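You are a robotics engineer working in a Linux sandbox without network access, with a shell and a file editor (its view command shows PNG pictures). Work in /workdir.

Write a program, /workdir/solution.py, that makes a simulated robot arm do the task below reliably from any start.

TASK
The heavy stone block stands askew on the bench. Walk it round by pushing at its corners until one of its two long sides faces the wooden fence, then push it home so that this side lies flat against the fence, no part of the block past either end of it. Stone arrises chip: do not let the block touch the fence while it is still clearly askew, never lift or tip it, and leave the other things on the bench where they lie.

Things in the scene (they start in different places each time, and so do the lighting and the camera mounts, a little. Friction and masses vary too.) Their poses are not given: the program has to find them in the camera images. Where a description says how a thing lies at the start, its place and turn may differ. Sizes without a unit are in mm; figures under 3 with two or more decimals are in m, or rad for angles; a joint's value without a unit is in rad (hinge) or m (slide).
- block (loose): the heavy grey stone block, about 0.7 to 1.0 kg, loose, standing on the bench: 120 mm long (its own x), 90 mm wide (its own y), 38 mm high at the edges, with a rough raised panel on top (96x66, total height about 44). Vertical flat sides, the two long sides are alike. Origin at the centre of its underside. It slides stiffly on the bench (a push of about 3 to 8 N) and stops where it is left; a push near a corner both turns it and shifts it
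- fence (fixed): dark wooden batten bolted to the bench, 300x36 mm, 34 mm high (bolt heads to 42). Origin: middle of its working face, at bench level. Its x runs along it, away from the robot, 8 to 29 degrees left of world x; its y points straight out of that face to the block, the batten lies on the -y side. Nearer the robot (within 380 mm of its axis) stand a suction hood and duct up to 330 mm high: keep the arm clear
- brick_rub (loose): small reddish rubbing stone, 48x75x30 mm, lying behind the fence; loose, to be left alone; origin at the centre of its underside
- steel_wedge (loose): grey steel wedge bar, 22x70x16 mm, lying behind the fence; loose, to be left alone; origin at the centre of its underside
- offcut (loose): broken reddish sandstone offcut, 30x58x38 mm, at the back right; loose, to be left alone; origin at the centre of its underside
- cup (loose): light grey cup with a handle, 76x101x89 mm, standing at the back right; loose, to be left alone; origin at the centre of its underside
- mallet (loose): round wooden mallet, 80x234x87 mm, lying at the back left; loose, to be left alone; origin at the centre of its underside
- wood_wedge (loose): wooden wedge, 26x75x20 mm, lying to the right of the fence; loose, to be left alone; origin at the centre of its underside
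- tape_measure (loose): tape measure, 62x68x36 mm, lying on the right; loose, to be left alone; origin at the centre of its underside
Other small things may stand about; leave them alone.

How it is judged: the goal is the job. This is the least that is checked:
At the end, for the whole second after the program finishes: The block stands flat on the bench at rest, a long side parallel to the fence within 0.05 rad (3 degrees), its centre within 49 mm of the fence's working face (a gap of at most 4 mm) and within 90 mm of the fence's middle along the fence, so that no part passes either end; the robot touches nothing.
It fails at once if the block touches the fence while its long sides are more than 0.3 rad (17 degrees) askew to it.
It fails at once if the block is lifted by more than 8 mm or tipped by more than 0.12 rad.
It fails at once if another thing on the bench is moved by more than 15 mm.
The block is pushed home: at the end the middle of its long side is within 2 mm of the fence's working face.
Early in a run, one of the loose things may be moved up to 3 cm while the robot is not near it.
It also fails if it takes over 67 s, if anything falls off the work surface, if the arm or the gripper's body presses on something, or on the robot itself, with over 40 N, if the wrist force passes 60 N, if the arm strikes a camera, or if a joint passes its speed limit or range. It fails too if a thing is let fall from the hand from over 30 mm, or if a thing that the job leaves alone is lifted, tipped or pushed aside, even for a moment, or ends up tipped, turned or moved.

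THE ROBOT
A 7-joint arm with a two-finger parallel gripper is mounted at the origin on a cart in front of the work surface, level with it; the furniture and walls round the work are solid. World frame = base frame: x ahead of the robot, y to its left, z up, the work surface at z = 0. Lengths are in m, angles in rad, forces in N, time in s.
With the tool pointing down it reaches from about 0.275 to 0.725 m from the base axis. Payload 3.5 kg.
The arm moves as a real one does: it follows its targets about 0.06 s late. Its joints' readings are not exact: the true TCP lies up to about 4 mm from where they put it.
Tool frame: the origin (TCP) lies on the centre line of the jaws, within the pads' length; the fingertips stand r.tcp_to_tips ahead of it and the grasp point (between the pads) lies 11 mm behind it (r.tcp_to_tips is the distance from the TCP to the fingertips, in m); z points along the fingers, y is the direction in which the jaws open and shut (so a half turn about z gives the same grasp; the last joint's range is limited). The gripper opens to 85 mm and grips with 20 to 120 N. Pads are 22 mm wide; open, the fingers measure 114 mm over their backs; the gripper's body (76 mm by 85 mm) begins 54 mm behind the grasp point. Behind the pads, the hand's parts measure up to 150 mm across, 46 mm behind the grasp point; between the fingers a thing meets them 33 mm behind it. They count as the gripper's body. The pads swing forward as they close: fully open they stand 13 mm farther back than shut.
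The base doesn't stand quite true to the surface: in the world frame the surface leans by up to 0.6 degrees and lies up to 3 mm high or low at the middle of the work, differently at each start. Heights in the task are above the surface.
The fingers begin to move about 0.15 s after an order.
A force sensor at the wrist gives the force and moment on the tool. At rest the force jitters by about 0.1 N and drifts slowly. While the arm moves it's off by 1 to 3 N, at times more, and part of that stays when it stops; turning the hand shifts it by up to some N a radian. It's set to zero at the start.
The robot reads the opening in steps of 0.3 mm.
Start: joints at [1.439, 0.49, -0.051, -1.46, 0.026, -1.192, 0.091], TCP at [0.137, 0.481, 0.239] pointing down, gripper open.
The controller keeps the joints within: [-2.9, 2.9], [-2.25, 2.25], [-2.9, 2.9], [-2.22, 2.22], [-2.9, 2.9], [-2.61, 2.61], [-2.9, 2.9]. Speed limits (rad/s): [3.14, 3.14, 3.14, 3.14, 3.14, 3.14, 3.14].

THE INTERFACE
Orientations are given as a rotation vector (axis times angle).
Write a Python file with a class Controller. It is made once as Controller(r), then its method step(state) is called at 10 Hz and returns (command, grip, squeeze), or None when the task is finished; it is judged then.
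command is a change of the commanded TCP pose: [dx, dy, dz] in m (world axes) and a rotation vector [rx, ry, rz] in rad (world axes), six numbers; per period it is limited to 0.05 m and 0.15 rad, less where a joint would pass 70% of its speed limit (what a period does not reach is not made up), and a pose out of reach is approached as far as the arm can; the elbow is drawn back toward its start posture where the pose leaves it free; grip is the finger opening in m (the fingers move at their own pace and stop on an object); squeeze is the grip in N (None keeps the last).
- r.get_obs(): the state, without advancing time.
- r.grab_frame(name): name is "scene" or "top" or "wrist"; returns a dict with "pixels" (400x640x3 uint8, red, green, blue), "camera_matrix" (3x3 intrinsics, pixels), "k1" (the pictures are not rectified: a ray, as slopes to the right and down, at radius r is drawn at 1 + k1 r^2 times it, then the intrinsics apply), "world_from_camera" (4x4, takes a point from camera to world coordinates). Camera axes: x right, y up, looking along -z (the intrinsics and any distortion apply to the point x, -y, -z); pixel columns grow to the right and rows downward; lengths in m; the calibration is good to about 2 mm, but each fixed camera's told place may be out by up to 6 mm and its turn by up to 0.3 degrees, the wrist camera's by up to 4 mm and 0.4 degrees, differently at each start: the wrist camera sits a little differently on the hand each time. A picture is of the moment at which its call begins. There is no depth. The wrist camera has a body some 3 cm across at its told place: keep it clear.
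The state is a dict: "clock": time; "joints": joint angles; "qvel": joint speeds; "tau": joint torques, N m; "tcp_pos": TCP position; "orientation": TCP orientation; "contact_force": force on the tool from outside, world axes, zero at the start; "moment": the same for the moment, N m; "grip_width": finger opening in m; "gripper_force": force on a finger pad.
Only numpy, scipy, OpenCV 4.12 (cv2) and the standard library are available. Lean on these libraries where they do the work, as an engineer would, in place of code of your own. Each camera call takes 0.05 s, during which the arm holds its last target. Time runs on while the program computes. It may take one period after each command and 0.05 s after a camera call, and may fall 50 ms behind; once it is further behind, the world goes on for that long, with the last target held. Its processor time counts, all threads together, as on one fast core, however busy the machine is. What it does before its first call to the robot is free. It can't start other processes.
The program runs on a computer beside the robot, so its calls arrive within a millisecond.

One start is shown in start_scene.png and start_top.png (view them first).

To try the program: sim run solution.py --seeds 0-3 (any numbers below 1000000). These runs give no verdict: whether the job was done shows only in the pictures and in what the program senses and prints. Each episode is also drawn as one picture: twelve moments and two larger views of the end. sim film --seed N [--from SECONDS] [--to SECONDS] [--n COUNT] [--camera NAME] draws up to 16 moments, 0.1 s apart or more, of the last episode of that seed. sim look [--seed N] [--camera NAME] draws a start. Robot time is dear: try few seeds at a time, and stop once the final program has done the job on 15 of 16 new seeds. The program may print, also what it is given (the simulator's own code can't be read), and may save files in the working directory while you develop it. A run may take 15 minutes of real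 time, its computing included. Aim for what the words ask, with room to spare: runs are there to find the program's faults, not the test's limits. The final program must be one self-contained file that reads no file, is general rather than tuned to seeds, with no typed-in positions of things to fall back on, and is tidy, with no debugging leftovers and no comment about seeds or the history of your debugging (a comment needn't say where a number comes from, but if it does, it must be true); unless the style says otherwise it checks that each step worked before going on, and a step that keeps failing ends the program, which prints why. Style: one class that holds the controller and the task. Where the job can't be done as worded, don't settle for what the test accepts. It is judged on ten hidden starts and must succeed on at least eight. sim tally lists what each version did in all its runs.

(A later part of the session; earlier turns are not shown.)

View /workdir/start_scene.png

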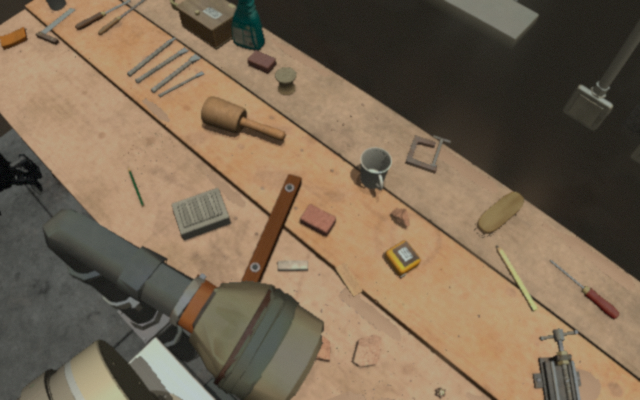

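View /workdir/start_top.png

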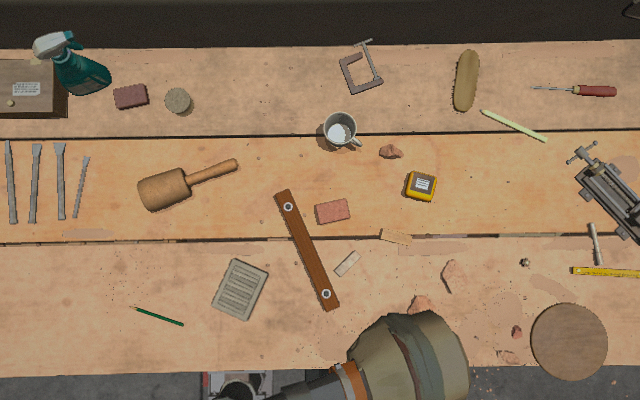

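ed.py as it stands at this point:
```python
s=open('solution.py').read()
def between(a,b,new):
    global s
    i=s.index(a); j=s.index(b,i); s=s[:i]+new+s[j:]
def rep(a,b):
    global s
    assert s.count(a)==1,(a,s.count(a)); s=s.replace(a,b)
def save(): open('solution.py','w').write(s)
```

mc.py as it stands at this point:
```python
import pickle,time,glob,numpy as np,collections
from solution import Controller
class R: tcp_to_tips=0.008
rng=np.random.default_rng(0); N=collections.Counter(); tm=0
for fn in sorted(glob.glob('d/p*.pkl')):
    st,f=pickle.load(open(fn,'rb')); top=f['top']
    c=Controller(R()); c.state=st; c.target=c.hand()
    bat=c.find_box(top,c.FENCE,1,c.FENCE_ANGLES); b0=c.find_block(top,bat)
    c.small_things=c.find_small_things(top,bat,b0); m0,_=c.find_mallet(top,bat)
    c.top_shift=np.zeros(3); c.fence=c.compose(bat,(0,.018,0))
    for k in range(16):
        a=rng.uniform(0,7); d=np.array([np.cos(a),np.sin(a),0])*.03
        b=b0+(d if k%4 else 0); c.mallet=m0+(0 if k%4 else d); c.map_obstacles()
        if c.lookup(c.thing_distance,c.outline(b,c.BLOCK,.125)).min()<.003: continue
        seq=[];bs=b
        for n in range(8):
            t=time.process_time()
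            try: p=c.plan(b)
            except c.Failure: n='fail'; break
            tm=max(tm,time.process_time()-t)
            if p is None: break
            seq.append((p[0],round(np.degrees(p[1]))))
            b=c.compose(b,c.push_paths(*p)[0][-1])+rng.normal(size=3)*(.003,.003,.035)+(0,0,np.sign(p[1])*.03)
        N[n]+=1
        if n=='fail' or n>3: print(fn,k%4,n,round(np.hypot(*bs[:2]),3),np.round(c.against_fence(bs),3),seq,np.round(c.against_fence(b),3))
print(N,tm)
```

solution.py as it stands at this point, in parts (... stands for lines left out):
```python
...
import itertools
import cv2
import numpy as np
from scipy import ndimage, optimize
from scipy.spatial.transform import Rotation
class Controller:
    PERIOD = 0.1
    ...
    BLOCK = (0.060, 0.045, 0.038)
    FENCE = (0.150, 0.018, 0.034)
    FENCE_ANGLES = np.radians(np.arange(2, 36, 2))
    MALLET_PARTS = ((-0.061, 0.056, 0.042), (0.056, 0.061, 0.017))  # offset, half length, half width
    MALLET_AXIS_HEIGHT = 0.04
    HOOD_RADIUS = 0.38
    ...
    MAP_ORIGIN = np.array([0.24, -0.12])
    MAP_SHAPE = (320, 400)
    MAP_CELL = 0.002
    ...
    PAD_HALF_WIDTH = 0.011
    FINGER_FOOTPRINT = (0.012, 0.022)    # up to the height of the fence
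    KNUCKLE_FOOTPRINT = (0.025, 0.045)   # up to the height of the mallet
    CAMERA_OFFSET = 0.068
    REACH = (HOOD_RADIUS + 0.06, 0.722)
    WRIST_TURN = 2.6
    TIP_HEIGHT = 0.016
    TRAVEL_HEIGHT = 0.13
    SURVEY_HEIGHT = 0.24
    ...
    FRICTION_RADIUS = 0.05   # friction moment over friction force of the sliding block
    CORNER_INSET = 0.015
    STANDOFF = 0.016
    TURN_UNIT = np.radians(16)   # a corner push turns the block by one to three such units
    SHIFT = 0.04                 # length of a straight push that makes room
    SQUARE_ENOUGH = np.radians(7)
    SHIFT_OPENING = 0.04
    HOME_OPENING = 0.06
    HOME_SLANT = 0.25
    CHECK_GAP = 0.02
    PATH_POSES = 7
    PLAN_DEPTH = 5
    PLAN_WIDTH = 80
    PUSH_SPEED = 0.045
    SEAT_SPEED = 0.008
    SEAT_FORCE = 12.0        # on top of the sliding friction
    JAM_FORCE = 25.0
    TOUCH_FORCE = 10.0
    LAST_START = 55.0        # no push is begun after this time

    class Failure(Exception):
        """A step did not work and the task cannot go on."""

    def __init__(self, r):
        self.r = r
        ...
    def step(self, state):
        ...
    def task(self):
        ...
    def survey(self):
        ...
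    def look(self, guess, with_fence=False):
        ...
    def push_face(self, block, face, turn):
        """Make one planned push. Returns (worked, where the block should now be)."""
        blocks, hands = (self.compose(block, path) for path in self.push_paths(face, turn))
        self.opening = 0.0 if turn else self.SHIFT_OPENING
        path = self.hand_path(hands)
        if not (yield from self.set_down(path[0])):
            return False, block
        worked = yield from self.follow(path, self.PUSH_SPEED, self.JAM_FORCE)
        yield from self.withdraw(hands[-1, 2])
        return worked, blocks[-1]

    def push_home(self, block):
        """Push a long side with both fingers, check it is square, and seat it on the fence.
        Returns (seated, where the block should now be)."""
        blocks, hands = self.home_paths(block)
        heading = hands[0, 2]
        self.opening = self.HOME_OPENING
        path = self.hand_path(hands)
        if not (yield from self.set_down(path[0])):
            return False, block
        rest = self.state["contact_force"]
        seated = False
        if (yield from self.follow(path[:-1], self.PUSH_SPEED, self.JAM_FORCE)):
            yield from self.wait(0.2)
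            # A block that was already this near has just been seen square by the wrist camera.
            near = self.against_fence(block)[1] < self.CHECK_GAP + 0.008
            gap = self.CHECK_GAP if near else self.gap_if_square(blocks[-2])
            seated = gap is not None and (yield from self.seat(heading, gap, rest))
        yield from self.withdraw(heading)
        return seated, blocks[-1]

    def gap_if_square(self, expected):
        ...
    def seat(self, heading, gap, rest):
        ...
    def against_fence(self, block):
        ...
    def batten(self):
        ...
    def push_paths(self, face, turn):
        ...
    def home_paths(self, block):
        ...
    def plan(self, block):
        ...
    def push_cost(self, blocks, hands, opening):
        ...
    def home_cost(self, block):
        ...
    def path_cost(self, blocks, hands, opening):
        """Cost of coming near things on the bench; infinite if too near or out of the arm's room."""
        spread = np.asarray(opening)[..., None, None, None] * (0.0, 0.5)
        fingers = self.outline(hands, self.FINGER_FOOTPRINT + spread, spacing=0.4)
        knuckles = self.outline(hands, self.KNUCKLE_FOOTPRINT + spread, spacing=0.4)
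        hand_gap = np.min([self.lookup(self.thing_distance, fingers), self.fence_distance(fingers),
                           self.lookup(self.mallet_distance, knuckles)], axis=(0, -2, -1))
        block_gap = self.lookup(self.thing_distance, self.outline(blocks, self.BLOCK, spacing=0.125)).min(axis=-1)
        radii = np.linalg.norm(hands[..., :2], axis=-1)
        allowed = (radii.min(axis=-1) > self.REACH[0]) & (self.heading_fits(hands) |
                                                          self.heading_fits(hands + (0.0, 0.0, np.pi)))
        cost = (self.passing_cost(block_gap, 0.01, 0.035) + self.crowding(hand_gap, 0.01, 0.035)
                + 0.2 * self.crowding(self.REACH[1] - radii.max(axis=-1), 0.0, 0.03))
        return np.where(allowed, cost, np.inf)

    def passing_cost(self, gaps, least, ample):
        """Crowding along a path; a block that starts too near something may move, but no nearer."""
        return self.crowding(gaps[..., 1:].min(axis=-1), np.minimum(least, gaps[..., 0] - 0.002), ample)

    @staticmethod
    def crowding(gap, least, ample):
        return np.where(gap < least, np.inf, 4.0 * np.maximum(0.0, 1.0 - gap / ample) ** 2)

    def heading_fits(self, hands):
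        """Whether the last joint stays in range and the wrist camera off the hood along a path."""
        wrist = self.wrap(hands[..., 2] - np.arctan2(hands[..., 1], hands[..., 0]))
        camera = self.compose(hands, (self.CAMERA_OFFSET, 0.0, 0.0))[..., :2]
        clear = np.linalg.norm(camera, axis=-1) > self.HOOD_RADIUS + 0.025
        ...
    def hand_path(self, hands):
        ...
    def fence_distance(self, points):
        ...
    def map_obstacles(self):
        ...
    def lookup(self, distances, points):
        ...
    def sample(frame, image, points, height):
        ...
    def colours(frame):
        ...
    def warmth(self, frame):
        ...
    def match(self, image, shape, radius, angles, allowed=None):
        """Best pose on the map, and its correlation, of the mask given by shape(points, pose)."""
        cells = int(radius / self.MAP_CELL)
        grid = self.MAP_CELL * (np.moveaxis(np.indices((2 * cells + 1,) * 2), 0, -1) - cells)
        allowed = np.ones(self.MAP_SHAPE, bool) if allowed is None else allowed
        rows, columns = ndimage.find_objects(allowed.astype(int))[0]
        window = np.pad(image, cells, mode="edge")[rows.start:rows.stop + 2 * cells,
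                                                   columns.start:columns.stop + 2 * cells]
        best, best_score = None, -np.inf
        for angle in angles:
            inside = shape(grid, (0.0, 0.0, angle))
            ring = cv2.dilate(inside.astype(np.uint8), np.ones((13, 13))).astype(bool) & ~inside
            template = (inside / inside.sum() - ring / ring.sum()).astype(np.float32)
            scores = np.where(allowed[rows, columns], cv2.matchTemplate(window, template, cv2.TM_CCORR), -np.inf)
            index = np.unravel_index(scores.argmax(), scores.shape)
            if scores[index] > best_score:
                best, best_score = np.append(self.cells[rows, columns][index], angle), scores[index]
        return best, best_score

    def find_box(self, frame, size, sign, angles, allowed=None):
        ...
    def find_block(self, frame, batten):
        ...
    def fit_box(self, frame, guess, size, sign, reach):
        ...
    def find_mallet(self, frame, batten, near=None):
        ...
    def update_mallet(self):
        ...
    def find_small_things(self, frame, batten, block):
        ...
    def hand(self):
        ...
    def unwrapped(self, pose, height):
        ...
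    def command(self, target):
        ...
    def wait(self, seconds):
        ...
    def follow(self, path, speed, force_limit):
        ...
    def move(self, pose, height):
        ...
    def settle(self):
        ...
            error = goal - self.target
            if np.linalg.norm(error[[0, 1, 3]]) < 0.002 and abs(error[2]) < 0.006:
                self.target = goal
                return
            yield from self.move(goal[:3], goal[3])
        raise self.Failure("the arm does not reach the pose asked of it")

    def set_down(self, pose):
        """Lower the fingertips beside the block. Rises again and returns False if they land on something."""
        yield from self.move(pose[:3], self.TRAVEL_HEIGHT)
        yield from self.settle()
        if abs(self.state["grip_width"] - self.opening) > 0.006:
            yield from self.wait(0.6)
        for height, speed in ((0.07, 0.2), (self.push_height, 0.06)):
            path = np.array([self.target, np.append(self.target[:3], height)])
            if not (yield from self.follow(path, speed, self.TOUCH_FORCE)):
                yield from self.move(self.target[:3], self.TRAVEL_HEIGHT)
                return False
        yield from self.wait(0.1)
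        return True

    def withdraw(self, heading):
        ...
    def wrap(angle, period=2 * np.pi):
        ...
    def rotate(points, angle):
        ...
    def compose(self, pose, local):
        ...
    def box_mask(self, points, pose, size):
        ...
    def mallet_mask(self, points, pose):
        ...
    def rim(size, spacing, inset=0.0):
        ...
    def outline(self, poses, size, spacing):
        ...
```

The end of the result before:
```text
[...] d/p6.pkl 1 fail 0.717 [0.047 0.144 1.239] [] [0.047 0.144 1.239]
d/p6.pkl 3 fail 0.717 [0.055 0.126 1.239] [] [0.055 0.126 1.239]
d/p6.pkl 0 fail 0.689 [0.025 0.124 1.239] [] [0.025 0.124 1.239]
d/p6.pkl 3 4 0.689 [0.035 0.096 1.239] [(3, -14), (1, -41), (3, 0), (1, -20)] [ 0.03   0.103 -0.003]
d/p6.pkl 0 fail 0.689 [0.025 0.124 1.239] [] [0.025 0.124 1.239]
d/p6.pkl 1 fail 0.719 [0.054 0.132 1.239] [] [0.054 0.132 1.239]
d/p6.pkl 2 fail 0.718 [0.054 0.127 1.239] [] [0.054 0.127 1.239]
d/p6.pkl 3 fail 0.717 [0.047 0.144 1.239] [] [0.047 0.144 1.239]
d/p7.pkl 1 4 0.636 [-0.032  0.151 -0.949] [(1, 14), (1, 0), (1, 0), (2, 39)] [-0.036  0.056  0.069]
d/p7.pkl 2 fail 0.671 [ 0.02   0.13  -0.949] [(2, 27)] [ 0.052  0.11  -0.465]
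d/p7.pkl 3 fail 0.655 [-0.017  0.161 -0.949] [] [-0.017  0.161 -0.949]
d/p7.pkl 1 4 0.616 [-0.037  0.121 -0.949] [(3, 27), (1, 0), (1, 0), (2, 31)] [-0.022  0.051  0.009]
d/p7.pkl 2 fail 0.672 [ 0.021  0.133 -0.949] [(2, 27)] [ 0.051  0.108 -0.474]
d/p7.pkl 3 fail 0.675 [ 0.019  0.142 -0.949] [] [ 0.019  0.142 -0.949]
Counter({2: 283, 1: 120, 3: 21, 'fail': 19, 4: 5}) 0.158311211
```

```bash
cd /workdir; python3 - <<'E'
from ed import *
rep('''    def crowding(gap, least, ample):
        return np.where(gap < least, np.inf, 4.0 * np.maximum(0.0, 1.0 - gap / ample) ** 2)
''','''    def crowding(gap, least, ample, grace=0.005):
        """Cost of a gap: none if ample, a last resort if under least, barred if under it by more than grace."""
        cost = 4.0 * np.maximum(0.0, 1.0 - gap / ample) ** 2 + 30.0 * np.maximum(0.0, least - gap) / grace
        return np.where(gap < least - grace, np.inf, cost)
''')
rep("radii.max(axis=-1), 0.0, 0.03))","radii.max(axis=-1), 0.0, 0.03, grace=0.014))")
rep("a block that starts too near something may move, but no nearer.","a block that starts too near something may still be moved off it.")
rep("np.minimum(least, gaps[..., 0] - 0.002), ample)","np.minimum(least, gaps[..., 0] + 0.003), ample)")
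save()
E
OMP_NUM_THREADS=1 python3 mc.py
```

```text
d/p1.pkl 0 fail 0.664 [0.006 0.128 0.707] [(1, -27), (1, -14), (3, 6)] [0.005 0.16  0.045]
d/p1.pkl 3 5 0.694 [0.035 0.135 0.707] [(1, -41), (3, 7), (3, 0), (3, 0), (3, 0)] [0.028 0.044 0.069]
d/p1.pkl 3 5 0.691 [0.036 0.125 0.707] [(1, -41), (3, 0), (3, 0), (3, 0), (3, 6)] [0.016 0.04  0.051]
d/p1.pkl 3 5 0.691 [0.036 0.126 0.707] [(1, -41), (3, 0), (3, 8), (3, 0), (3, 0)] [ 0.03   0.033 -0.017]
d/p3.pkl 0 5 0.642 [ 0.016  0.133 -1.124] [(0, -13), (2, 0), (1, -41), (1, -40), (0, -13)] [-0.031  0.144  0.003]
d/p3.pkl 2 5 0.672 [ 0.045  0.139 -1.124] [(0, -13), (2, 0), (1, -41), (1, -39), (1, -12)] [-0.016  0.17  -0.042]
d/p3.pkl 3 7 0.667 [ 0.045  0.128 -1.124] [(0, -13), (2, 0), (2, 0), (0, 15), (0, -30), (1, -45), (1, -45)] [-0.011  0.184  0.042]
d/p3.pkl 1 fail 0.671 [ 0.039  0.153 -1.124] [] [ 0.039  0.153 -1.124]
d/p3.pkl 2 fail 0.672 [ 0.045  0.139 -1.124] [] [ 0.045  0.139 -1.124]
d/p3.pkl 2 6 0.661 [ 0.042  0.119 -1.124] [(0, 0), (0, 0), (0, 0), (2, -32), (1, -42), (1, -41)] [-0.037  0.246 -0.059]
d/p6.pkl 1 fail 0.717 [0.047 0.144 1.239] [] [0.047 0.144 1.239]
d/p6.pkl 2 4 0.704 [0.029 0.154 1.239] [(1, -43), (1, -15), (3, 0), (1, -16)] [-0.007  0.176 -0.06 ]
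d/p6.pkl 2 fail 0.719 [0.053 0.132 1.239] [] [0.053 0.132 1.239]
d/p6.pkl 3 fail 0.716 [0.054 0.122 1.239] [] [0.054 0.122 1.239]
d/p6.pkl 3 fail 0.717 [0.055 0.124 1.239] [] [0.055 0.124 1.239]
d/p7.pkl 2 4 0.621 [-0.039  0.134 -0.949] [(3, 27), (1, 0), (1, 0), (2, 18)] [-0.02   0.086  0.05 ]
d/p7.pkl 2 4 0.674 [ 0.011  0.153 -0.949] [(2, -14), (2, 0), (0, 28), (1, 42)] [-0.01   0.095  0.031]
d/p7.pkl 3 4 0.626 [-0.038  0.141 -0.949] [(3, 27), (1, 0), (1, 0), (2, 26)] [-0.018  0.072  0.025]
Counter({2: 291, 1: 120, 3: 19, 'fail': 7, 5: 5, 4: 4, 7: 1, 6: 1}) 0.18583844100000002
```

```bash
cd /workdir; python3 - <<'E'
from ed import *
rep("np.minimum(least, gaps[..., 0] + 0.003), ample)","np.clip(gaps[..., 0], 0.007, least), ample)")
rep("LAST_START = 55.0","LAST_START = 54.0")
rep('"""Best pose on the map, and its correlation, of the mask given by shape(points, pose)."""','"""The pose at which the mask shape(points, pose) stands out most on the map, and by how much."""')
rep('''    def set_down(self, pose):
        """Lower the fingertips beside the block. Rises again and returns False if they land on something."""
        yield from self.move(pose[:3], self.TRAVEL_HEIGHT)''','''    def set_down(self, pose):
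        """Lower the fingertips beside the block. Rises again and returns False if they land on something."""
        yield from self.move(pose, self.TRAVEL_HEIGHT)''')
s=None
import ed; ed.s=ed.s.replace("self.set_down(path[0])","self.set_down(path[0, :3])")
rep('''        if abs(self.state["grip_width"] - self.opening) > 0.006:
            yield from self.wait(0.6)
''','''        for _ in range(20):
            if abs(self.state["grip_width"] - self.opening) < 0.004:
                break
            yield from self.wait(self.PERIOD)
        else:
            raise self.Failure("the fingers do not reach the opening asked of them")
''')
save()
E
OMP_NUM_THREADS=1 python3 mc.py | tail -1; cat solution.py; python3 -m pyflakes solution.py 2>&1 | head; awk 'length>118' solution.py
```

```bash
cd /workdir; sim run solution.py --seeds 100-105
```

```text
Counter({2: 291, 1: 120, 3: 19, 'fail': 7, 5: 5, 4: 4, 7: 1, 6: 1}) 0.17708345800000025
"""Walk a stone block round by its corners, then push it home against a fence.

The top camera finds the fence, the block and the things to keep clear of; the wrist camera
measures the block afresh before every push. The shut fingertips turn the block by pushes near
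its corners, and the two parted fingertips then push it square until the wrist feels the fence.

A planar pose is an array (x, y, angle). The hand always points down; its angle is that of the
tool's x axis, which is the side the wrist camera is on.
"""
import itertools

import cv2
import numpy as np
from scipy import ndimage, optimize
from scipy.spatial.transform import Rotation


class Controller:
    PERIOD = 0.1

    # Things: half length, half width, height.
    BLOCK = (0.060, 0.045, 0.038)
    FENCE = (0.150, 0.018, 0.034)
    FENCE_ANGLES = np.radians(np.arange(2, 36, 2))
    MALLET_PARTS = ((-0.061, 0.056, 0.042), (0.056, 0.061, 0.017))  # offset, half length, half width
    MALLET_AXIS_HEIGHT = 0.04
    HOOD_RADIUS = 0.38

    # Plan view of the bench within the arm's reach: rows run along x, columns along y.
    MAP_ORIGIN = np.array([0.24, -0.12])
    MAP_SHAPE = (320, 400)
    MAP_CELL = 0.002

    # The hand. Footprints are half sizes along the tool's x and y, with the fingers shut.
    PAD_HALF_WIDTH = 0.011
    FINGER_FOOTPRINT = (0.012, 0.022)    # up to the height of the fence
    KNUCKLE_FOOTPRINT = (0.025, 0.045)   # up to the height of the mallet
    CAMERA_OFFSET = 0.068
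    REACH = (HOOD_RADIUS + 0.06, 0.722)
    WRIST_TURN = 2.6
    TIP_HEIGHT = 0.016
    TRAVEL_HEIGHT = 0.13
    SURVEY_HEIGHT = 0.24

    # Pushing.
    FRICTION_RADIUS = 0.05   # friction moment over friction force of the sliding block
    CORNER_INSET = 0.015
    STANDOFF = 0.016
    TURN_UNIT = np.radians(16)   # a corner push turns the block by one to three such units
    SHIFT = 0.04                 # length of a straight push that makes room
    SQUARE_ENOUGH = np.radians(7)
    SHIFT_OPENING = 0.04
    HOME_OPENING = 0.06
    HOME_SLANT = 0.25
    CHECK_GAP = 0.02
    PATH_POSES = 7
    PLAN_DEPTH = 5
    PLAN_WIDTH = 80
    PUSH_SPEED = 0.045
    SEAT_SPEED = 0.008
    SEAT_FORCE = 12.0        # on top of the sliding friction
    JAM_FORCE = 25.0
    TOUCH_FORCE = 10.0
    LAST_START = 54.0        # no push is begun after this time

    class Failure(Exception):
        """A step did not work and the task cannot go on."""

    def __init__(self, r):
        self.r = r
        self.push_height = self.TIP_HEIGHT + r.tcp_to_tips
        self.cells = self.MAP_ORIGIN + self.MAP_CELL * np.moveaxis(np.indices(self.MAP_SHAPE), 0, -1)
        self.state = None
        self.target = None       # commanded x, y, angle, z of the hand
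        self.opening = 0.0
        self.fence = None        # pose of the middle of the working face
        self.top_shift = None    # takes places seen by the top camera to the hand's world
        self.mallet = None
        self.mallet_score = None
        self.small_things = None
        self.mallet_distance = None
        self.thing_distance = None
        self.script = self.task()

    def step(self, state):
        self.state = state
        try:
            return next(self.script), self.opening, 20.0
        except StopIteration:
            return None
        except self.Failure as failure:
            print(f"Giving up: {failure}")
            return None

    # ------------------------------------------------------------------ the task

    def task(self):
        self.target = self.hand()
        block = yield from self.survey()
        setbacks = 0
        while setbacks < 3:
            if self.state["clock"] > self.LAST_START:
                raise self.Failure("out of time with the block not yet home")
            self.update_mallet()
            push = self.plan(block)
            if push is not None:
                worked, expected = yield from self.push_face(block, *push)
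                before, block = block, (yield from self.look(expected))
                setbacks += not worked or np.linalg.norm(block[:2] - before[:2]) < 0.001
                continue
            seated, expected = yield from self.push_home(block)
            block = yield from self.look(expected, with_fence=seated)
            along, gap, skew = self.against_fence(block)
            if seated and gap < 0.002 and abs(skew) < 0.03 and abs(along) < self.FENCE[0] - self.BLOCK[0]:
                print(f"Block home: gap {gap * 1e3:.1f} mm, skew {np.degrees(skew):.1f} deg, "
                      f"{along * 1e3:.0f} mm from the fence's middle")
                return
            setbacks += 1
        raise self.Failure("three pushes did not go as planned")

    def survey(self):
        """Find everything from above, then tie the top camera to the hand by way of the fence."""
        for _ in range(3):
            top = self.r.grab_frame("top")
            batten = self.find_box(top, self.FENCE, +1, self.FENCE_ANGLES)
            block = None if batten is None else self.find_block(top, batten)
            if block is not None:
                break
            yield from self.wait(0.3)
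        else:
            raise self.Failure("the top camera does not show both the fence and the block")
        self.small_things = self.find_small_things(top, batten, block)
        self.mallet, self.mallet_score = self.find_mallet(top, batten)
        if self.mallet_score < 0.25:
            raise self.Failure("cannot make out the mallet, so cannot keep clear of it")

        yield from self.move(self.compose(batten, (-0.02, 0.08, 0.0)), self.SURVEY_HEIGHT)
        for _ in range(3):
            yield from self.settle()
            seen = self.fit_box(self.r.grab_frame("wrist"), batten, self.FENCE, +1, reach=0.02)
            if seen is not None:
                break
        else:
            raise self.Failure("the wrist camera does not show the fence")
        self.top_shift = np.append(seen[:2] - batten[:2], 0.0)
        self.fence = self.compose(seen, (0.0, self.FENCE[1], 0.0))
        self.map_obstacles()
        return (yield from self.look(block + self.top_shift))

    def look(self, guess, with_fence=False):
        """Hold the wrist camera over the block and measure its pose. With the block at the fence,
        the fence is measured in the same picture, so that the camera's own error drops out."""
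        nearby = np.linalg.norm(self.cells - guess[:2], axis=-1) < 0.07
        for rise in (0.0, 0.03, 0.06):
            view = self.compose((*guess[:2], self.target[2]), (-0.015 if with_fence else -0.05, 0.0, 0.0))
            radius = np.hypot(*view[:2])
            view[:2] *= np.clip(radius, self.REACH[0] + 0.03, self.REACH[1] - 0.02 - rise / 2) / radius
            yield from self.move(view, self.TRAVEL_HEIGHT + rise)
            yield from self.settle()
            frame = self.r.grab_frame("wrist")
            block = self.find_box(frame, self.BLOCK, -1, np.radians(np.arange(0, 180, 6)), nearby)
            batten = self.fit_box(frame, self.batten(), self.FENCE, +1, 0.012) if with_fence else self.batten()
            if block is not None and batten is not None:
                self.fence = self.compose(batten, (0.0, self.FENCE[1], 0.0))
                return block
        raise self.Failure("the wrist camera has lost the block" if block is None else
                           "the wrist camera cannot check the block against the fence")

    def push_face(self, block, face, turn):
        """Make one planned push. Returns (worked, where the block should now be)."""
        blocks, hands = (self.compose(block, path) for path in self.push_paths(face, turn))
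        self.opening = 0.0 if turn else self.SHIFT_OPENING
        path = self.hand_path(hands)
        if not (yield from self.set_down(path[0, :3])):
            return False, block
        worked = yield from self.follow(path, self.PUSH_SPEED, self.JAM_FORCE)
        yield from self.withdraw(hands[-1, 2])
        return worked, blocks[-1]

    def push_home(self, block):
        """Push a long side with both fingers, check it is square, and seat it on the fence.
        Returns (seated, where the block should now be)."""
        blocks, hands = self.home_paths(block)
        heading = hands[0, 2]
        self.opening = self.HOME_OPENING
        path = self.hand_path(hands)
        if not (yield from self.set_down(path[0, :3])):
            return False, block
        rest = self.state["contact_force"]
        seated = False
        if (yield from self.follow(path[:-1], self.PUSH_SPEED, self.JAM_FORCE)):
            yield from self.wait(0.2)
            # A block that was already this near has just been seen square by the wrist camera.
            near = self.against_fence(block)[1] < self.CHECK_GAP + 0.008
            gap = self.CHECK_GAP if near else self.gap_if_square(blocks[-2])
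            seated = gap is not None and (yield from self.seat(heading, gap, rest))
        yield from self.withdraw(heading)
        return seated, blocks[-1]

    def gap_if_square(self, expected):
        """The gap still to close, by the top camera; None unless the block is seen to be square."""
        frame = self.r.grab_frame("top")
        block = self.fit_box(frame, expected - self.top_shift, self.BLOCK, -1, reach=0.014)
        if block is None:
            return None
        _, gap, skew = self.against_fence(block + self.top_shift)
        return gap if abs(skew) < self.SQUARE_ENOUGH else None

    def seat(self, heading, gap, rest):
        """Creep on until the fence pushes back. Returns whether it did."""
        forward = np.array([np.cos(heading), np.sin(heading), 0.0])
        sliding = []
        while gap > -0.016:
            resistance = (rest - self.state["contact_force"]) @ forward
            if gap > 0.006:
                sliding.append(resistance)
            if resistance > self.SEAT_FORCE + np.clip(np.median(sliding or [6.0]), 3.0, 10.0):
                return gap < 0.008
            advance = self.PERIOD * self.SEAT_SPEED * (3 if gap > 0.008 else 1)
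            gap -= advance
            yield self.command(self.target + np.append(advance * forward, 0.0))
        return False

    # ------------------------------------------------------------------ planning
    # These methods take one pose or a whole array of them.

    def against_fence(self, block):
        """The block's offset along the fence, the gap at the middle of its long side, its skew."""
        local = self.rotate(block[..., :2] - self.fence[:2], -self.fence[2])
        return local[..., 0], local[..., 1] - self.BLOCK[1], self.wrap(block[..., 2] - self.fence[2], np.pi)

    def batten(self):
        """Pose of the fence's centre."""
        return self.compose(self.fence, (0.0, -self.FENCE[1], 0.0))

    def push_paths(self, face, turn):
        """Poses of block and hand, in the block's starting frame, for a push square to one of its
        four faces. A push near a corner swings the block about a fixed point beyond its centre;
        with no turn asked, both fingers push the middle of the face straight on."""
        depth, across = self.BLOCK[:2] if face % 2 == 0 else self.BLOCK[1::-1]
        progress = np.linspace(0.0, 1.0, self.PATH_POSES)
        lever = -np.sign(turn) * (across - self.CORNER_INSET)
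        if turn:
            pivot = -self.FRICTION_RADIUS ** 2 / lever
            motion = self.compose((0.0, pivot, 0.0) + np.outer(progress, (0.0, 0.0, turn)), (0.0, -pivot, 0.0))
        else:
            motion = np.outer(progress, (self.SHIFT, 0.0, 0.0))
        quarter = np.array([0.0, 0.0, face * np.pi / 2])
        motion = self.compose(quarter, motion)
        hands = self.compose(motion, (-depth - self.PAD_HALF_WIDTH, lever, 0.0))
        return motion - quarter, np.vstack([self.compose(hands[0], (-self.STANDOFF, 0.0, 0.0)), hands])

    def home_paths(self, block):
        """Poses of block and hand during the push home, which slants toward the fence's middle.
        The last but one is where the hand stops to check that the block is square."""
        along, gap, skew = self.against_fence(block)
        gap, zero = np.maximum(gap, self.CHECK_GAP), np.zeros_like(gap)
        slant = self.HOME_SLANT * (gap - self.CHECK_GAP)
        end = along - np.clip(along, -slant, slant)
        start, pause, home = (np.stack([s, g + self.BLOCK[1], zero], axis=-1)
                              for s, g in ((along, gap), (end, zero + self.CHECK_GAP), (end, zero)))
        places = np.stack([*np.linspace(start, pause, self.PATH_POSES), home], axis=-2)
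        standoff = self.STANDOFF + self.HOME_OPENING / 2 * np.abs(np.tan(skew))
        clear = start + np.stack([zero, standoff, zero], axis=-1)
        hands = self.compose(self.fence, np.concatenate([clear[..., None, :], places], axis=-2))
        return (self.compose(self.fence, places),
                self.compose(hands, (0.0, self.BLOCK[1] + self.PAD_HALF_WIDTH, -np.pi / 2)))

    def plan(self, block):
        """Beam search for the safest short series of pushes that squares the block and leaves it a
        clear way home. Returns the first (face, turn), or None if the push home is next."""
        skew = self.against_fence(block)[2]
        unit = abs(skew) / np.ceil(abs(skew) / self.TURN_UNIT) if abs(skew) > 0.05 else self.TURN_UNIT
        pushes = [(face, count * unit) for face in range(4) for count in range(-3, 4)]
        block_paths, hand_paths = map(np.array, zip(*(self.push_paths(*push) for push in pushes)))
        openings = np.array([0.0 if turn else self.SHIFT_OPENING for _, turn in pushes])

        poses, costs, firsts = block[None], np.zeros(1), np.array([-1])
        best_cost, best = np.inf, None
        for depth in range(self.PLAN_DEPTH + 1):
            askew = np.abs(self.against_fence(poses)[2])
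            square = np.flatnonzero(askew < self.SQUARE_ENOUGH)
            if len(square):
                totals = costs[square] + self.home_cost(poses[square])
                if totals.min() < best_cost:
                    best_cost, best = totals.min(), firsts[square[totals.argmin()]]
            bounds = costs + np.maximum(1.0, np.ceil(askew / (3 * unit) - 0.1))
            order = np.argsort(bounds)
            order = order[bounds[order] < best_cost]
            _, distinct = np.unique(np.round(poses[order] / (0.008, 0.008, 0.1)), axis=0, return_index=True)
            keep = order[np.sort(distinct)[:self.PLAN_WIDTH]]
            if depth == self.PLAN_DEPTH or not len(keep):
                break
            starts = poses[keep, None, None]
            blocks = self.compose(starts, block_paths)
            costs = (costs[keep, None] + self.push_cost(blocks, self.compose(starts, hand_paths), openings)).ravel()
            poses = blocks[:, :, -1].reshape(-1, 3)
            firsts = np.repeat(firsts[keep], len(pushes)) if depth else np.arange(len(pushes))
        if best is None:
< truncated lines 301-344 >
...] - np.arctan2(hands[..., 1], hands[..., 0]))
        camera = self.compose(hands, (self.CAMERA_OFFSET, 0.0, 0.0))[..., :2]
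        clear = np.linalg.norm(camera, axis=-1) > self.HOOD_RADIUS + 0.025
        return np.all((np.abs(wrist) < self.WRIST_TURN) & clear, axis=-1)

    def hand_path(self, hands):
        """Rows of x, y, angle, z for a push. The hand pushes as well backwards as forwards, so of
        the two ways that fit it takes the nearer."""
        ways = [way for way in (hands, hands + (0.0, 0.0, np.pi)) if self.heading_fits(way)]
        paths = [np.array([self.unwrapped(pose, self.push_height) for pose in way]) for way in ways]
        return min(paths, key=lambda path: abs(path[0, 2] - self.target[2]))

    def fence_distance(self, points):
        local = self.rotate(points - self.batten()[:2], -self.fence[2])
        return np.linalg.norm(np.maximum(np.abs(local) - self.FENCE[:2], 0.0), axis=-1)

    def map_obstacles(self):
        """Maps of the signed distance to the mallet, and to anything that is to be left alone."""
        mallet = self.mallet_mask(self.cells, self.mallet)
        self.mallet_distance, self.thing_distance = (
            self.MAP_CELL * (ndimage.distance_transform_edt(~mask) - ndimage.distance_transform_edt(mask))
            for mask in (mallet, mallet | self.small_things))

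    def lookup(self, distances, points):
        index = (points - self.top_shift[:2] - self.MAP_ORIGIN) / self.MAP_CELL
        return ndimage.map_coordinates(distances, np.moveaxis(index, -1, 0), order=0, mode="nearest")

    # ------------------------------------------------------------------ vision

    @staticmethod
    def sample(frame, image, points, height):
        """Values of the image where it shows these points (a 2-D array of x, y); NaN outside it."""
        pose, matrix = frame["world_from_camera"], frame["camera_matrix"]
        z = np.broadcast_to(height, points.shape[:-1])
        local = (np.dstack([points, z]) - pose[:3, 3]) @ pose[:3, :3]
        slopes = local[..., :2] * (1.0, -1.0) / -local[..., 2:]
        radius2 = np.sum(slopes ** 2, axis=-1, keepdims=True)
        pixels = slopes * (1.0 + frame["k1"] * radius2) * np.diag(matrix)[:2] + matrix[:2, 2]
        pixels[(radius2[..., 0] > 1.5) | (local[..., 2] > 0.0)] = -10.0
        return cv2.remap(image, pixels.astype(np.float32), None, cv2.INTER_LINEAR, borderValue=(np.nan,) * 3)

    @staticmethod
    def colours(frame):
        return cv2.GaussianBlur(frame["pixels"].astype(np.float32), (0, 0), 0.7) + 4.0

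    def warmth(self, frame):
        """Red against blue, which shadows hardly change: low on the stone, high on the fence."""
        red, _, blue = cv2.split(self.colours(frame))
        return (red - blue) / (red + blue)

    def match(self, image, shape, radius, angles, allowed=None):
        """The pose at which the mask shape(points, pose) stands out most on the map, and by how much."""
        cells = int(radius / self.MAP_CELL)
        grid = self.MAP_CELL * (np.moveaxis(np.indices((2 * cells + 1,) * 2), 0, -1) - cells)
        allowed = np.ones(self.MAP_SHAPE, bool) if allowed is None else allowed
        rows, columns = ndimage.find_objects(allowed.astype(int))[0]
        window = np.pad(image, cells, mode="edge")[rows.start:rows.stop + 2 * cells,
                                                   columns.start:columns.stop + 2 * cells]
        best, best_score = None, -np.inf
        for angle in angles:
            inside = shape(grid, (0.0, 0.0, angle))
            ring = cv2.dilate(inside.astype(np.uint8), np.ones((13, 13))).astype(bool) & ~inside
            template = (inside / inside.sum() - ring / ring.sum()).astype(np.float32)
            scores = np.where(allowed[rows, columns], cv2.matchTemplate(window, template, cv2.TM_CCORR), -np.inf)
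            index = np.unravel_index(scores.argmax(), scores.shape)
            if scores[index] > best_score:
                best, best_score = np.append(self.cells[rows, columns][index], angle), scores[index]
        return best, best_score

    def find_box(self, frame, size, sign, angles, allowed=None):
        """Pose of a box that is warmer (sign +1) or greyer (-1) than the bench, or None."""
        warmth = self.sample(frame, self.warmth(frame), self.cells, size[2])
        contrast = np.clip(np.nan_to_num(sign * (warmth - np.nanmedian(warmth))), -0.03, 0.15)
        guess, _ = self.match(contrast, lambda points, pose: self.box_mask(points, pose, size),
                              np.hypot(*size[:2]) + 0.014, angles, allowed)
        return self.fit_box(frame, guess, size, sign, reach=0.012)

    def find_block(self, frame, batten):
        local = self.rotate(self.cells - batten[:2], -batten[2])
        before_fence = (np.abs(local[..., 0]) < 0.2) & (np.abs(local[..., 1] - 0.2) < 0.15)
        on_bench = np.linalg.norm(self.cells, axis=-1) > self.HOOD_RADIUS
        return self.find_box(frame, self.BLOCK, -1, np.radians(np.arange(0, 180, 6)), before_fence & on_bench)

    def fit_box(self, frame, guess, size, sign, reach):
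        """Fit a box's silhouette to the picture, seeking its edges within reach of the guess.
        Returns the pose, or None if too little of the outline agrees with it."""
        warmth = sign * self.warmth(frame)
        camera = frame["world_from_camera"][:2, 3]
        rim, normals = self.rim(size, 0.004, 0.005)
        pose = np.array(guess, float)
        for span in (reach, 0.007, 0.005):
            points, outward = pose[:2] + self.rotate(rim, pose[2]), self.rotate(normals, pose[2])
            # Where a side face is in view the silhouette is its foot, elsewhere the top edge.
            heights = np.where(np.sum((camera - points) * outward, axis=1) > 0.0, 0.0, size[2])
            offsets = np.arange(-span - 0.003, span + 0.003, 0.00025)
            profiles = self.sample(frame, warmth, points[:, None] + offsets[:, None] * outward[:, None],
                                   heights[:, None])
            drop = np.nan_to_num(-ndimage.gaussian_filter1d(profiles, 4, axis=1, order=1, mode="nearest"))
            found = drop.max(axis=1) > 0.002
            if found.sum() < 20:
                return None
            measured = offsets[drop.argmax(axis=1)][found]
            # Unknowns: shift, turn, and a swelling that takes up blur and errors of height.
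            moment = rim[:, 0] * normals[:, 1] - rim[:, 1] * normals[:, 0]
            model = np.column_stack([normals, moment, np.ones(len(rim))])[found]
            change = optimize.least_squares(
                lambda p: np.append(model @ p - measured, 0.05 * p * (1, 1, size[0], 1)),
                np.zeros(4), loss="soft_l1", f_scale=0.0005, x_scale=(1, 1, 1 / size[0], 1)).x
            pose = self.compose(pose, change[:3])
        agree = np.abs(model @ change - measured) < 0.002
        return pose if agree.sum() > 0.45 * len(rim) and abs(change[3]) < 0.004 else None

    def find_mallet(self, frame, batten, near=None):
        """Pose of the mallet and how well it matches. It is darker than its plank and, unlike
        a shadow, also a little warmer."""
        colours = self.sample(frame, self.colours(frame), self.cells, self.MALLET_AXIS_HEIGHT)
        red, _, blue = cv2.split(np.log(np.nan_to_num(colours, nan=255.0)))
        darker = np.percentile(blue, 75, axis=1, keepdims=True) - blue
        warmer = red - blue - np.median(red - blue, axis=1, keepdims=True)
        likeness = np.interp(darker, (0.08, 0.2), (0.0, 1.0)) * np.interp(warmer, (-0.03, 0.06), (0.0, 1.0))
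        likeness[self.box_mask(self.cells, batten, np.add(self.FENCE, 0.006))] = 0.0
        likeness = likeness.astype(np.float32)
        if near is None:
            allowed = self.rotate(self.cells - batten[:2], -batten[2])[..., 1] > 0.0
            allowed &= np.linalg.norm(self.cells - batten[:2], axis=-1) < 0.4
            near, _ = self.match(likeness, self.mallet_mask, 0.14, np.radians(np.arange(0, 360, 10)), allowed)
        allowed = np.linalg.norm(self.cells - near[:2], axis=-1) < 0.04
        return self.match(likeness, self.mallet_mask, 0.14, near[2] + np.radians(np.arange(-12, 13, 3)), allowed)

    def update_mallet(self):
        """Follow the mallet in case it has been moved; while the arm hides it, it stays as it was."""
        seen, score = self.find_mallet(self.r.grab_frame("top"), self.batten() - self.top_shift, self.mallet)
        if score > 0.85 * self.mallet_score and np.linalg.norm(seen[:2] - self.mallet[:2]) > 0.005:
            self.mallet = seen
            self.map_obstacles()

    def find_small_things(self, frame, batten, block):
        """Map of the patches, other than block and fence, whose hue is not that of their plank."""
        colours = np.log(self.sample(frame, self.colours(frame), self.cells, 0.01))
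        hue = np.nan_to_num(colours[..., :2] - colours[..., 1:])
        odd = np.linalg.norm(hue - np.median(hue, axis=1, keepdims=True), axis=-1) > 0.2
        odd &= ~self.box_mask(self.cells, block, np.add(self.BLOCK, 0.015))
        odd &= ~self.box_mask(self.cells, batten, np.add(self.FENCE, 0.015))
        labels, _ = ndimage.label(ndimage.binary_opening(odd, np.ones((2, 2))), np.ones((3, 3)))
        area = np.bincount(labels.ravel()) * self.MAP_CELL ** 2
        return (labels > 0) & (area[labels] > 0.015 ** 2)

    # ------------------------------------------------------------------ motion

    def hand(self):
        """Measured x, y, angle, z of the hand, the angle unwrapped as the last joint sees it."""
        x, y, z = self.state["tcp_pos"]
        axis = Rotation.from_rotvec(self.state["orientation"]).apply((1.0, 0.0, 0.0))
        return self.unwrapped((x, y, np.arctan2(axis[1], axis[0])), z)

    def unwrapped(self, pose, height):
        bearing = np.arctan2(pose[1], pose[0])
        return np.array([pose[0], pose[1], bearing + self.wrap(pose[2] - bearing), height])

    def command(self, target):
        dx, dy, turn, dz = target - self.target
        self.target = np.array(target)
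        return np.array([dx, dy, dz, 0.0, 0.0, turn])

    def wait(self, seconds):
        for _ in range(round(seconds / self.PERIOD)):
            yield np.zeros(6)

    def follow(self, path, speed, force_limit):
        """Run smoothly along rows of x, y, angle, z. Stops and returns False on too much force."""
        steps = np.diff(path, axis=0)
        durations = np.maximum(np.linalg.norm(steps[:, [0, 1, 3]], axis=1) / speed, np.abs(steps[:, 2]) / 1.3)
        times = np.append(0.0, np.cumsum(durations + 1e-6))
        pace = np.convolve(np.ones(int(np.ceil(times[-1] / self.PERIOD))), (1, 2, 1))
        rest = self.state["contact_force"]
        for time in times[-1] * np.cumsum(pace) / pace.sum():
            yield self.command(np.array([np.interp(time, times, column) for column in path.T]))
            if np.linalg.norm(self.state["contact_force"] - rest) > force_limit:
                return False
        return True

    def move(self, pose, height):
        """Move through free space."""
        if not (yield from self.follow(np.array([self.target, self.unwrapped(pose, height)]), 0.25, self.JAM_FORCE)):
            raise self.Failure("the hand met something while moving through free space")

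    def settle(self):
        """Come to rest at the commanded pose, making up whatever the arm fell short of."""
        goal = self.target
        for _ in range(4):
            yield from self.wait(0.2)
            self.target = self.hand()
            error = goal - self.target
            if np.linalg.norm(error[[0, 1, 3]]) < 0.002 and abs(error[2]) < 0.006:
                self.target = goal
                return
            yield from self.move(goal[:3], goal[3])
        raise self.Failure("the arm does not reach the pose asked of it")

    def set_down(self, pose):
        """Lower the fingertips beside the block. Rises again and returns False if they land on something."""
        yield from self.move(pose, self.TRAVEL_HEIGHT)
        yield from self.settle()
        for _ in range(20):
            if abs(self.state["grip_width"] - self.opening) < 0.004:
                break
            yield from self.wait(self.PERIOD)
        else:
            raise self.Failure("the fingers do not reach the opening asked of them")
        for height, speed in ((0.07, 0.2), (self.push_height, 0.06)):
            path = np.array([self.target, np.append(self.target[:3], height)])
            if not (yield from self.follow(path, speed, self.TOUCH_FORCE)):
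                yield from self.move(self.target[:3], self.TRAVEL_HEIGHT)
                return False
        yield from self.wait(0.1)
        return True

    def withdraw(self, heading):
        """Back off the block, so as not to drag it upward, and rise."""
        back = self.target - 0.01 * np.array([np.cos(heading), np.sin(heading), 0.0, 0.0])
        yield from self.follow(np.array([self.target, back]), 0.1, np.inf)
        yield from self.move(back[:3], self.TRAVEL_HEIGHT)

    # ------------------------------------------------------------------ plane geometry

    @staticmethod
    def wrap(angle, period=2 * np.pi):
        return (angle + period / 2) % period - period / 2

    @staticmethod
    def rotate(points, angle):
        x, y = np.moveaxis(np.asarray(points), -1, 0)
        cos, sin = np.cos(angle), np.sin(angle)
        return np.stack([cos * x - sin * y, sin * x + cos * y], axis=-1)

    def compose(self, pose, local):
        pose, local = np.asarray(pose), np.asarray(local)
        place = pose[..., :2] + self.rotate(local[..., :2], pose[..., 2])
        return np.concatenate([place, pose[..., 2:] + local[..., 2:]], axis=-1)

    def box_mask(self, points, pose, size):
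        return np.all(np.abs(self.rotate(points - pose[:2], -pose[2])) <= size[:2], axis=-1)

    def mallet_mask(self, points, pose):
        return np.any([self.box_mask(points, self.compose(pose, (offset, 0.0, 0.0)), size)
                       for offset, *size in self.MALLET_PARTS], axis=0)

    @staticmethod
    def rim(size, spacing, inset=0.0):
        """Points round a rectangle, stopping short of its corners by inset, and their outward normals."""
        points, normals = [], []
        for axis, side in itertools.product((0, 1), (-1.0, 1.0)):
            normal, half = side * np.eye(2)[axis], size[1 - axis] - inset
            run = np.linspace(-half, half, int(2 * half / spacing) + 1)
            points.append(normal * size[axis] + np.outer(run, np.eye(2)[1 - axis]))
            normals.append(np.tile(normal, (len(run), 1)))
        return np.vstack(points), np.vstack(normals)

    def outline(self, poses, size, spacing):
        """Points round a rectangle at each of the poses; spacing is a share of a side's length."""
        points = np.unique(self.rim((1.0, 1.0), 2 * spacing)[0], axis=0) * np.asarray(size)[..., :2]
        return poses[..., None, :2] + self.rotate(points, poses[..., 2:])
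```

```text
seed 100: ran (21.75 s, 0.25 s of it while the program computed)
  peaks (forces smoothed over 0.04 s; joint_speed as a share of its limit): {'wrist_N': 17.64, 'joint_speed': 0.29}
  printed:
    Block home: gap -0.8 mm, skew -0.2 deg, -2 mm from the fence's middle
seed 101: ran (33.55 s, 0.25 s of it while the program computed)
  peaks (forces smoothed over 0.04 s; joint_speed as a share of its limit): {'wrist_N': 18.5, 'joint_speed': 0.4}
  printed:
    Block home: gap -0.7 mm, skew 0.2 deg, 2 mm from the fence's middle
seed 102: ran (30.24 s, 0.24 s of it while the program computed)
  peaks (forces smoothed over 0.04 s; joint_speed as a share of its limit): {'wrist_N': 17.44, 'joint_speed': 0.41}
  printed:
    Block home: gap -2.5 mm, skew -0.2 deg, 14 mm from the fence's middle
seed 103: ran (29.76 s, 0.26 s of it while the program computed)
  peaks (forces smoothed over 0.04 s; joint_speed as a share of its limit): {'wrist_N': 17.39, 'joint_speed': 0.4}
  printed:
    Block home: gap -1.8 mm, skew -0.1 deg, 6 mm from the fence's middle
seed 104: ran (28.42 s, 0.22 s of it while the program computed)
  peaks (forces smoothed over 0.04 s; joint_speed as a share of its limit): {'wrist_N': 17.22, 'joint_speed': 0.33}
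  printed:
    Block home: gap -0.7 mm, skew -0.1 deg, -1 mm from the fence's middle
seed 105: ran (29.72 s, 0.23 s of it while the program computed)
  peaks (forces smoothed over 0.04 s; joint_speed as a share of its limit): {'wrist_N': 17.17, 'joint_speed': 0.41}
  printed:
    Block home: gap 0.4 mm, skew -0.1 deg, 4 mm from the fence's middle
seed 100 drawn, picture: /workdir/pics/film_39_100.png
seed 101 drawn, picture: /workdir/pics/film_39_101.png
seed 102 drawn, picture: /workdir/pics/film_39_102.png
seed 103 drawn, picture: /workdir/pics/film_39_103.png
seed 104 drawn, picture: /workdir/pics/film_39_104.png
seed 105 drawn, picture: /workdir/pics/film_39_105.png
6 run
```

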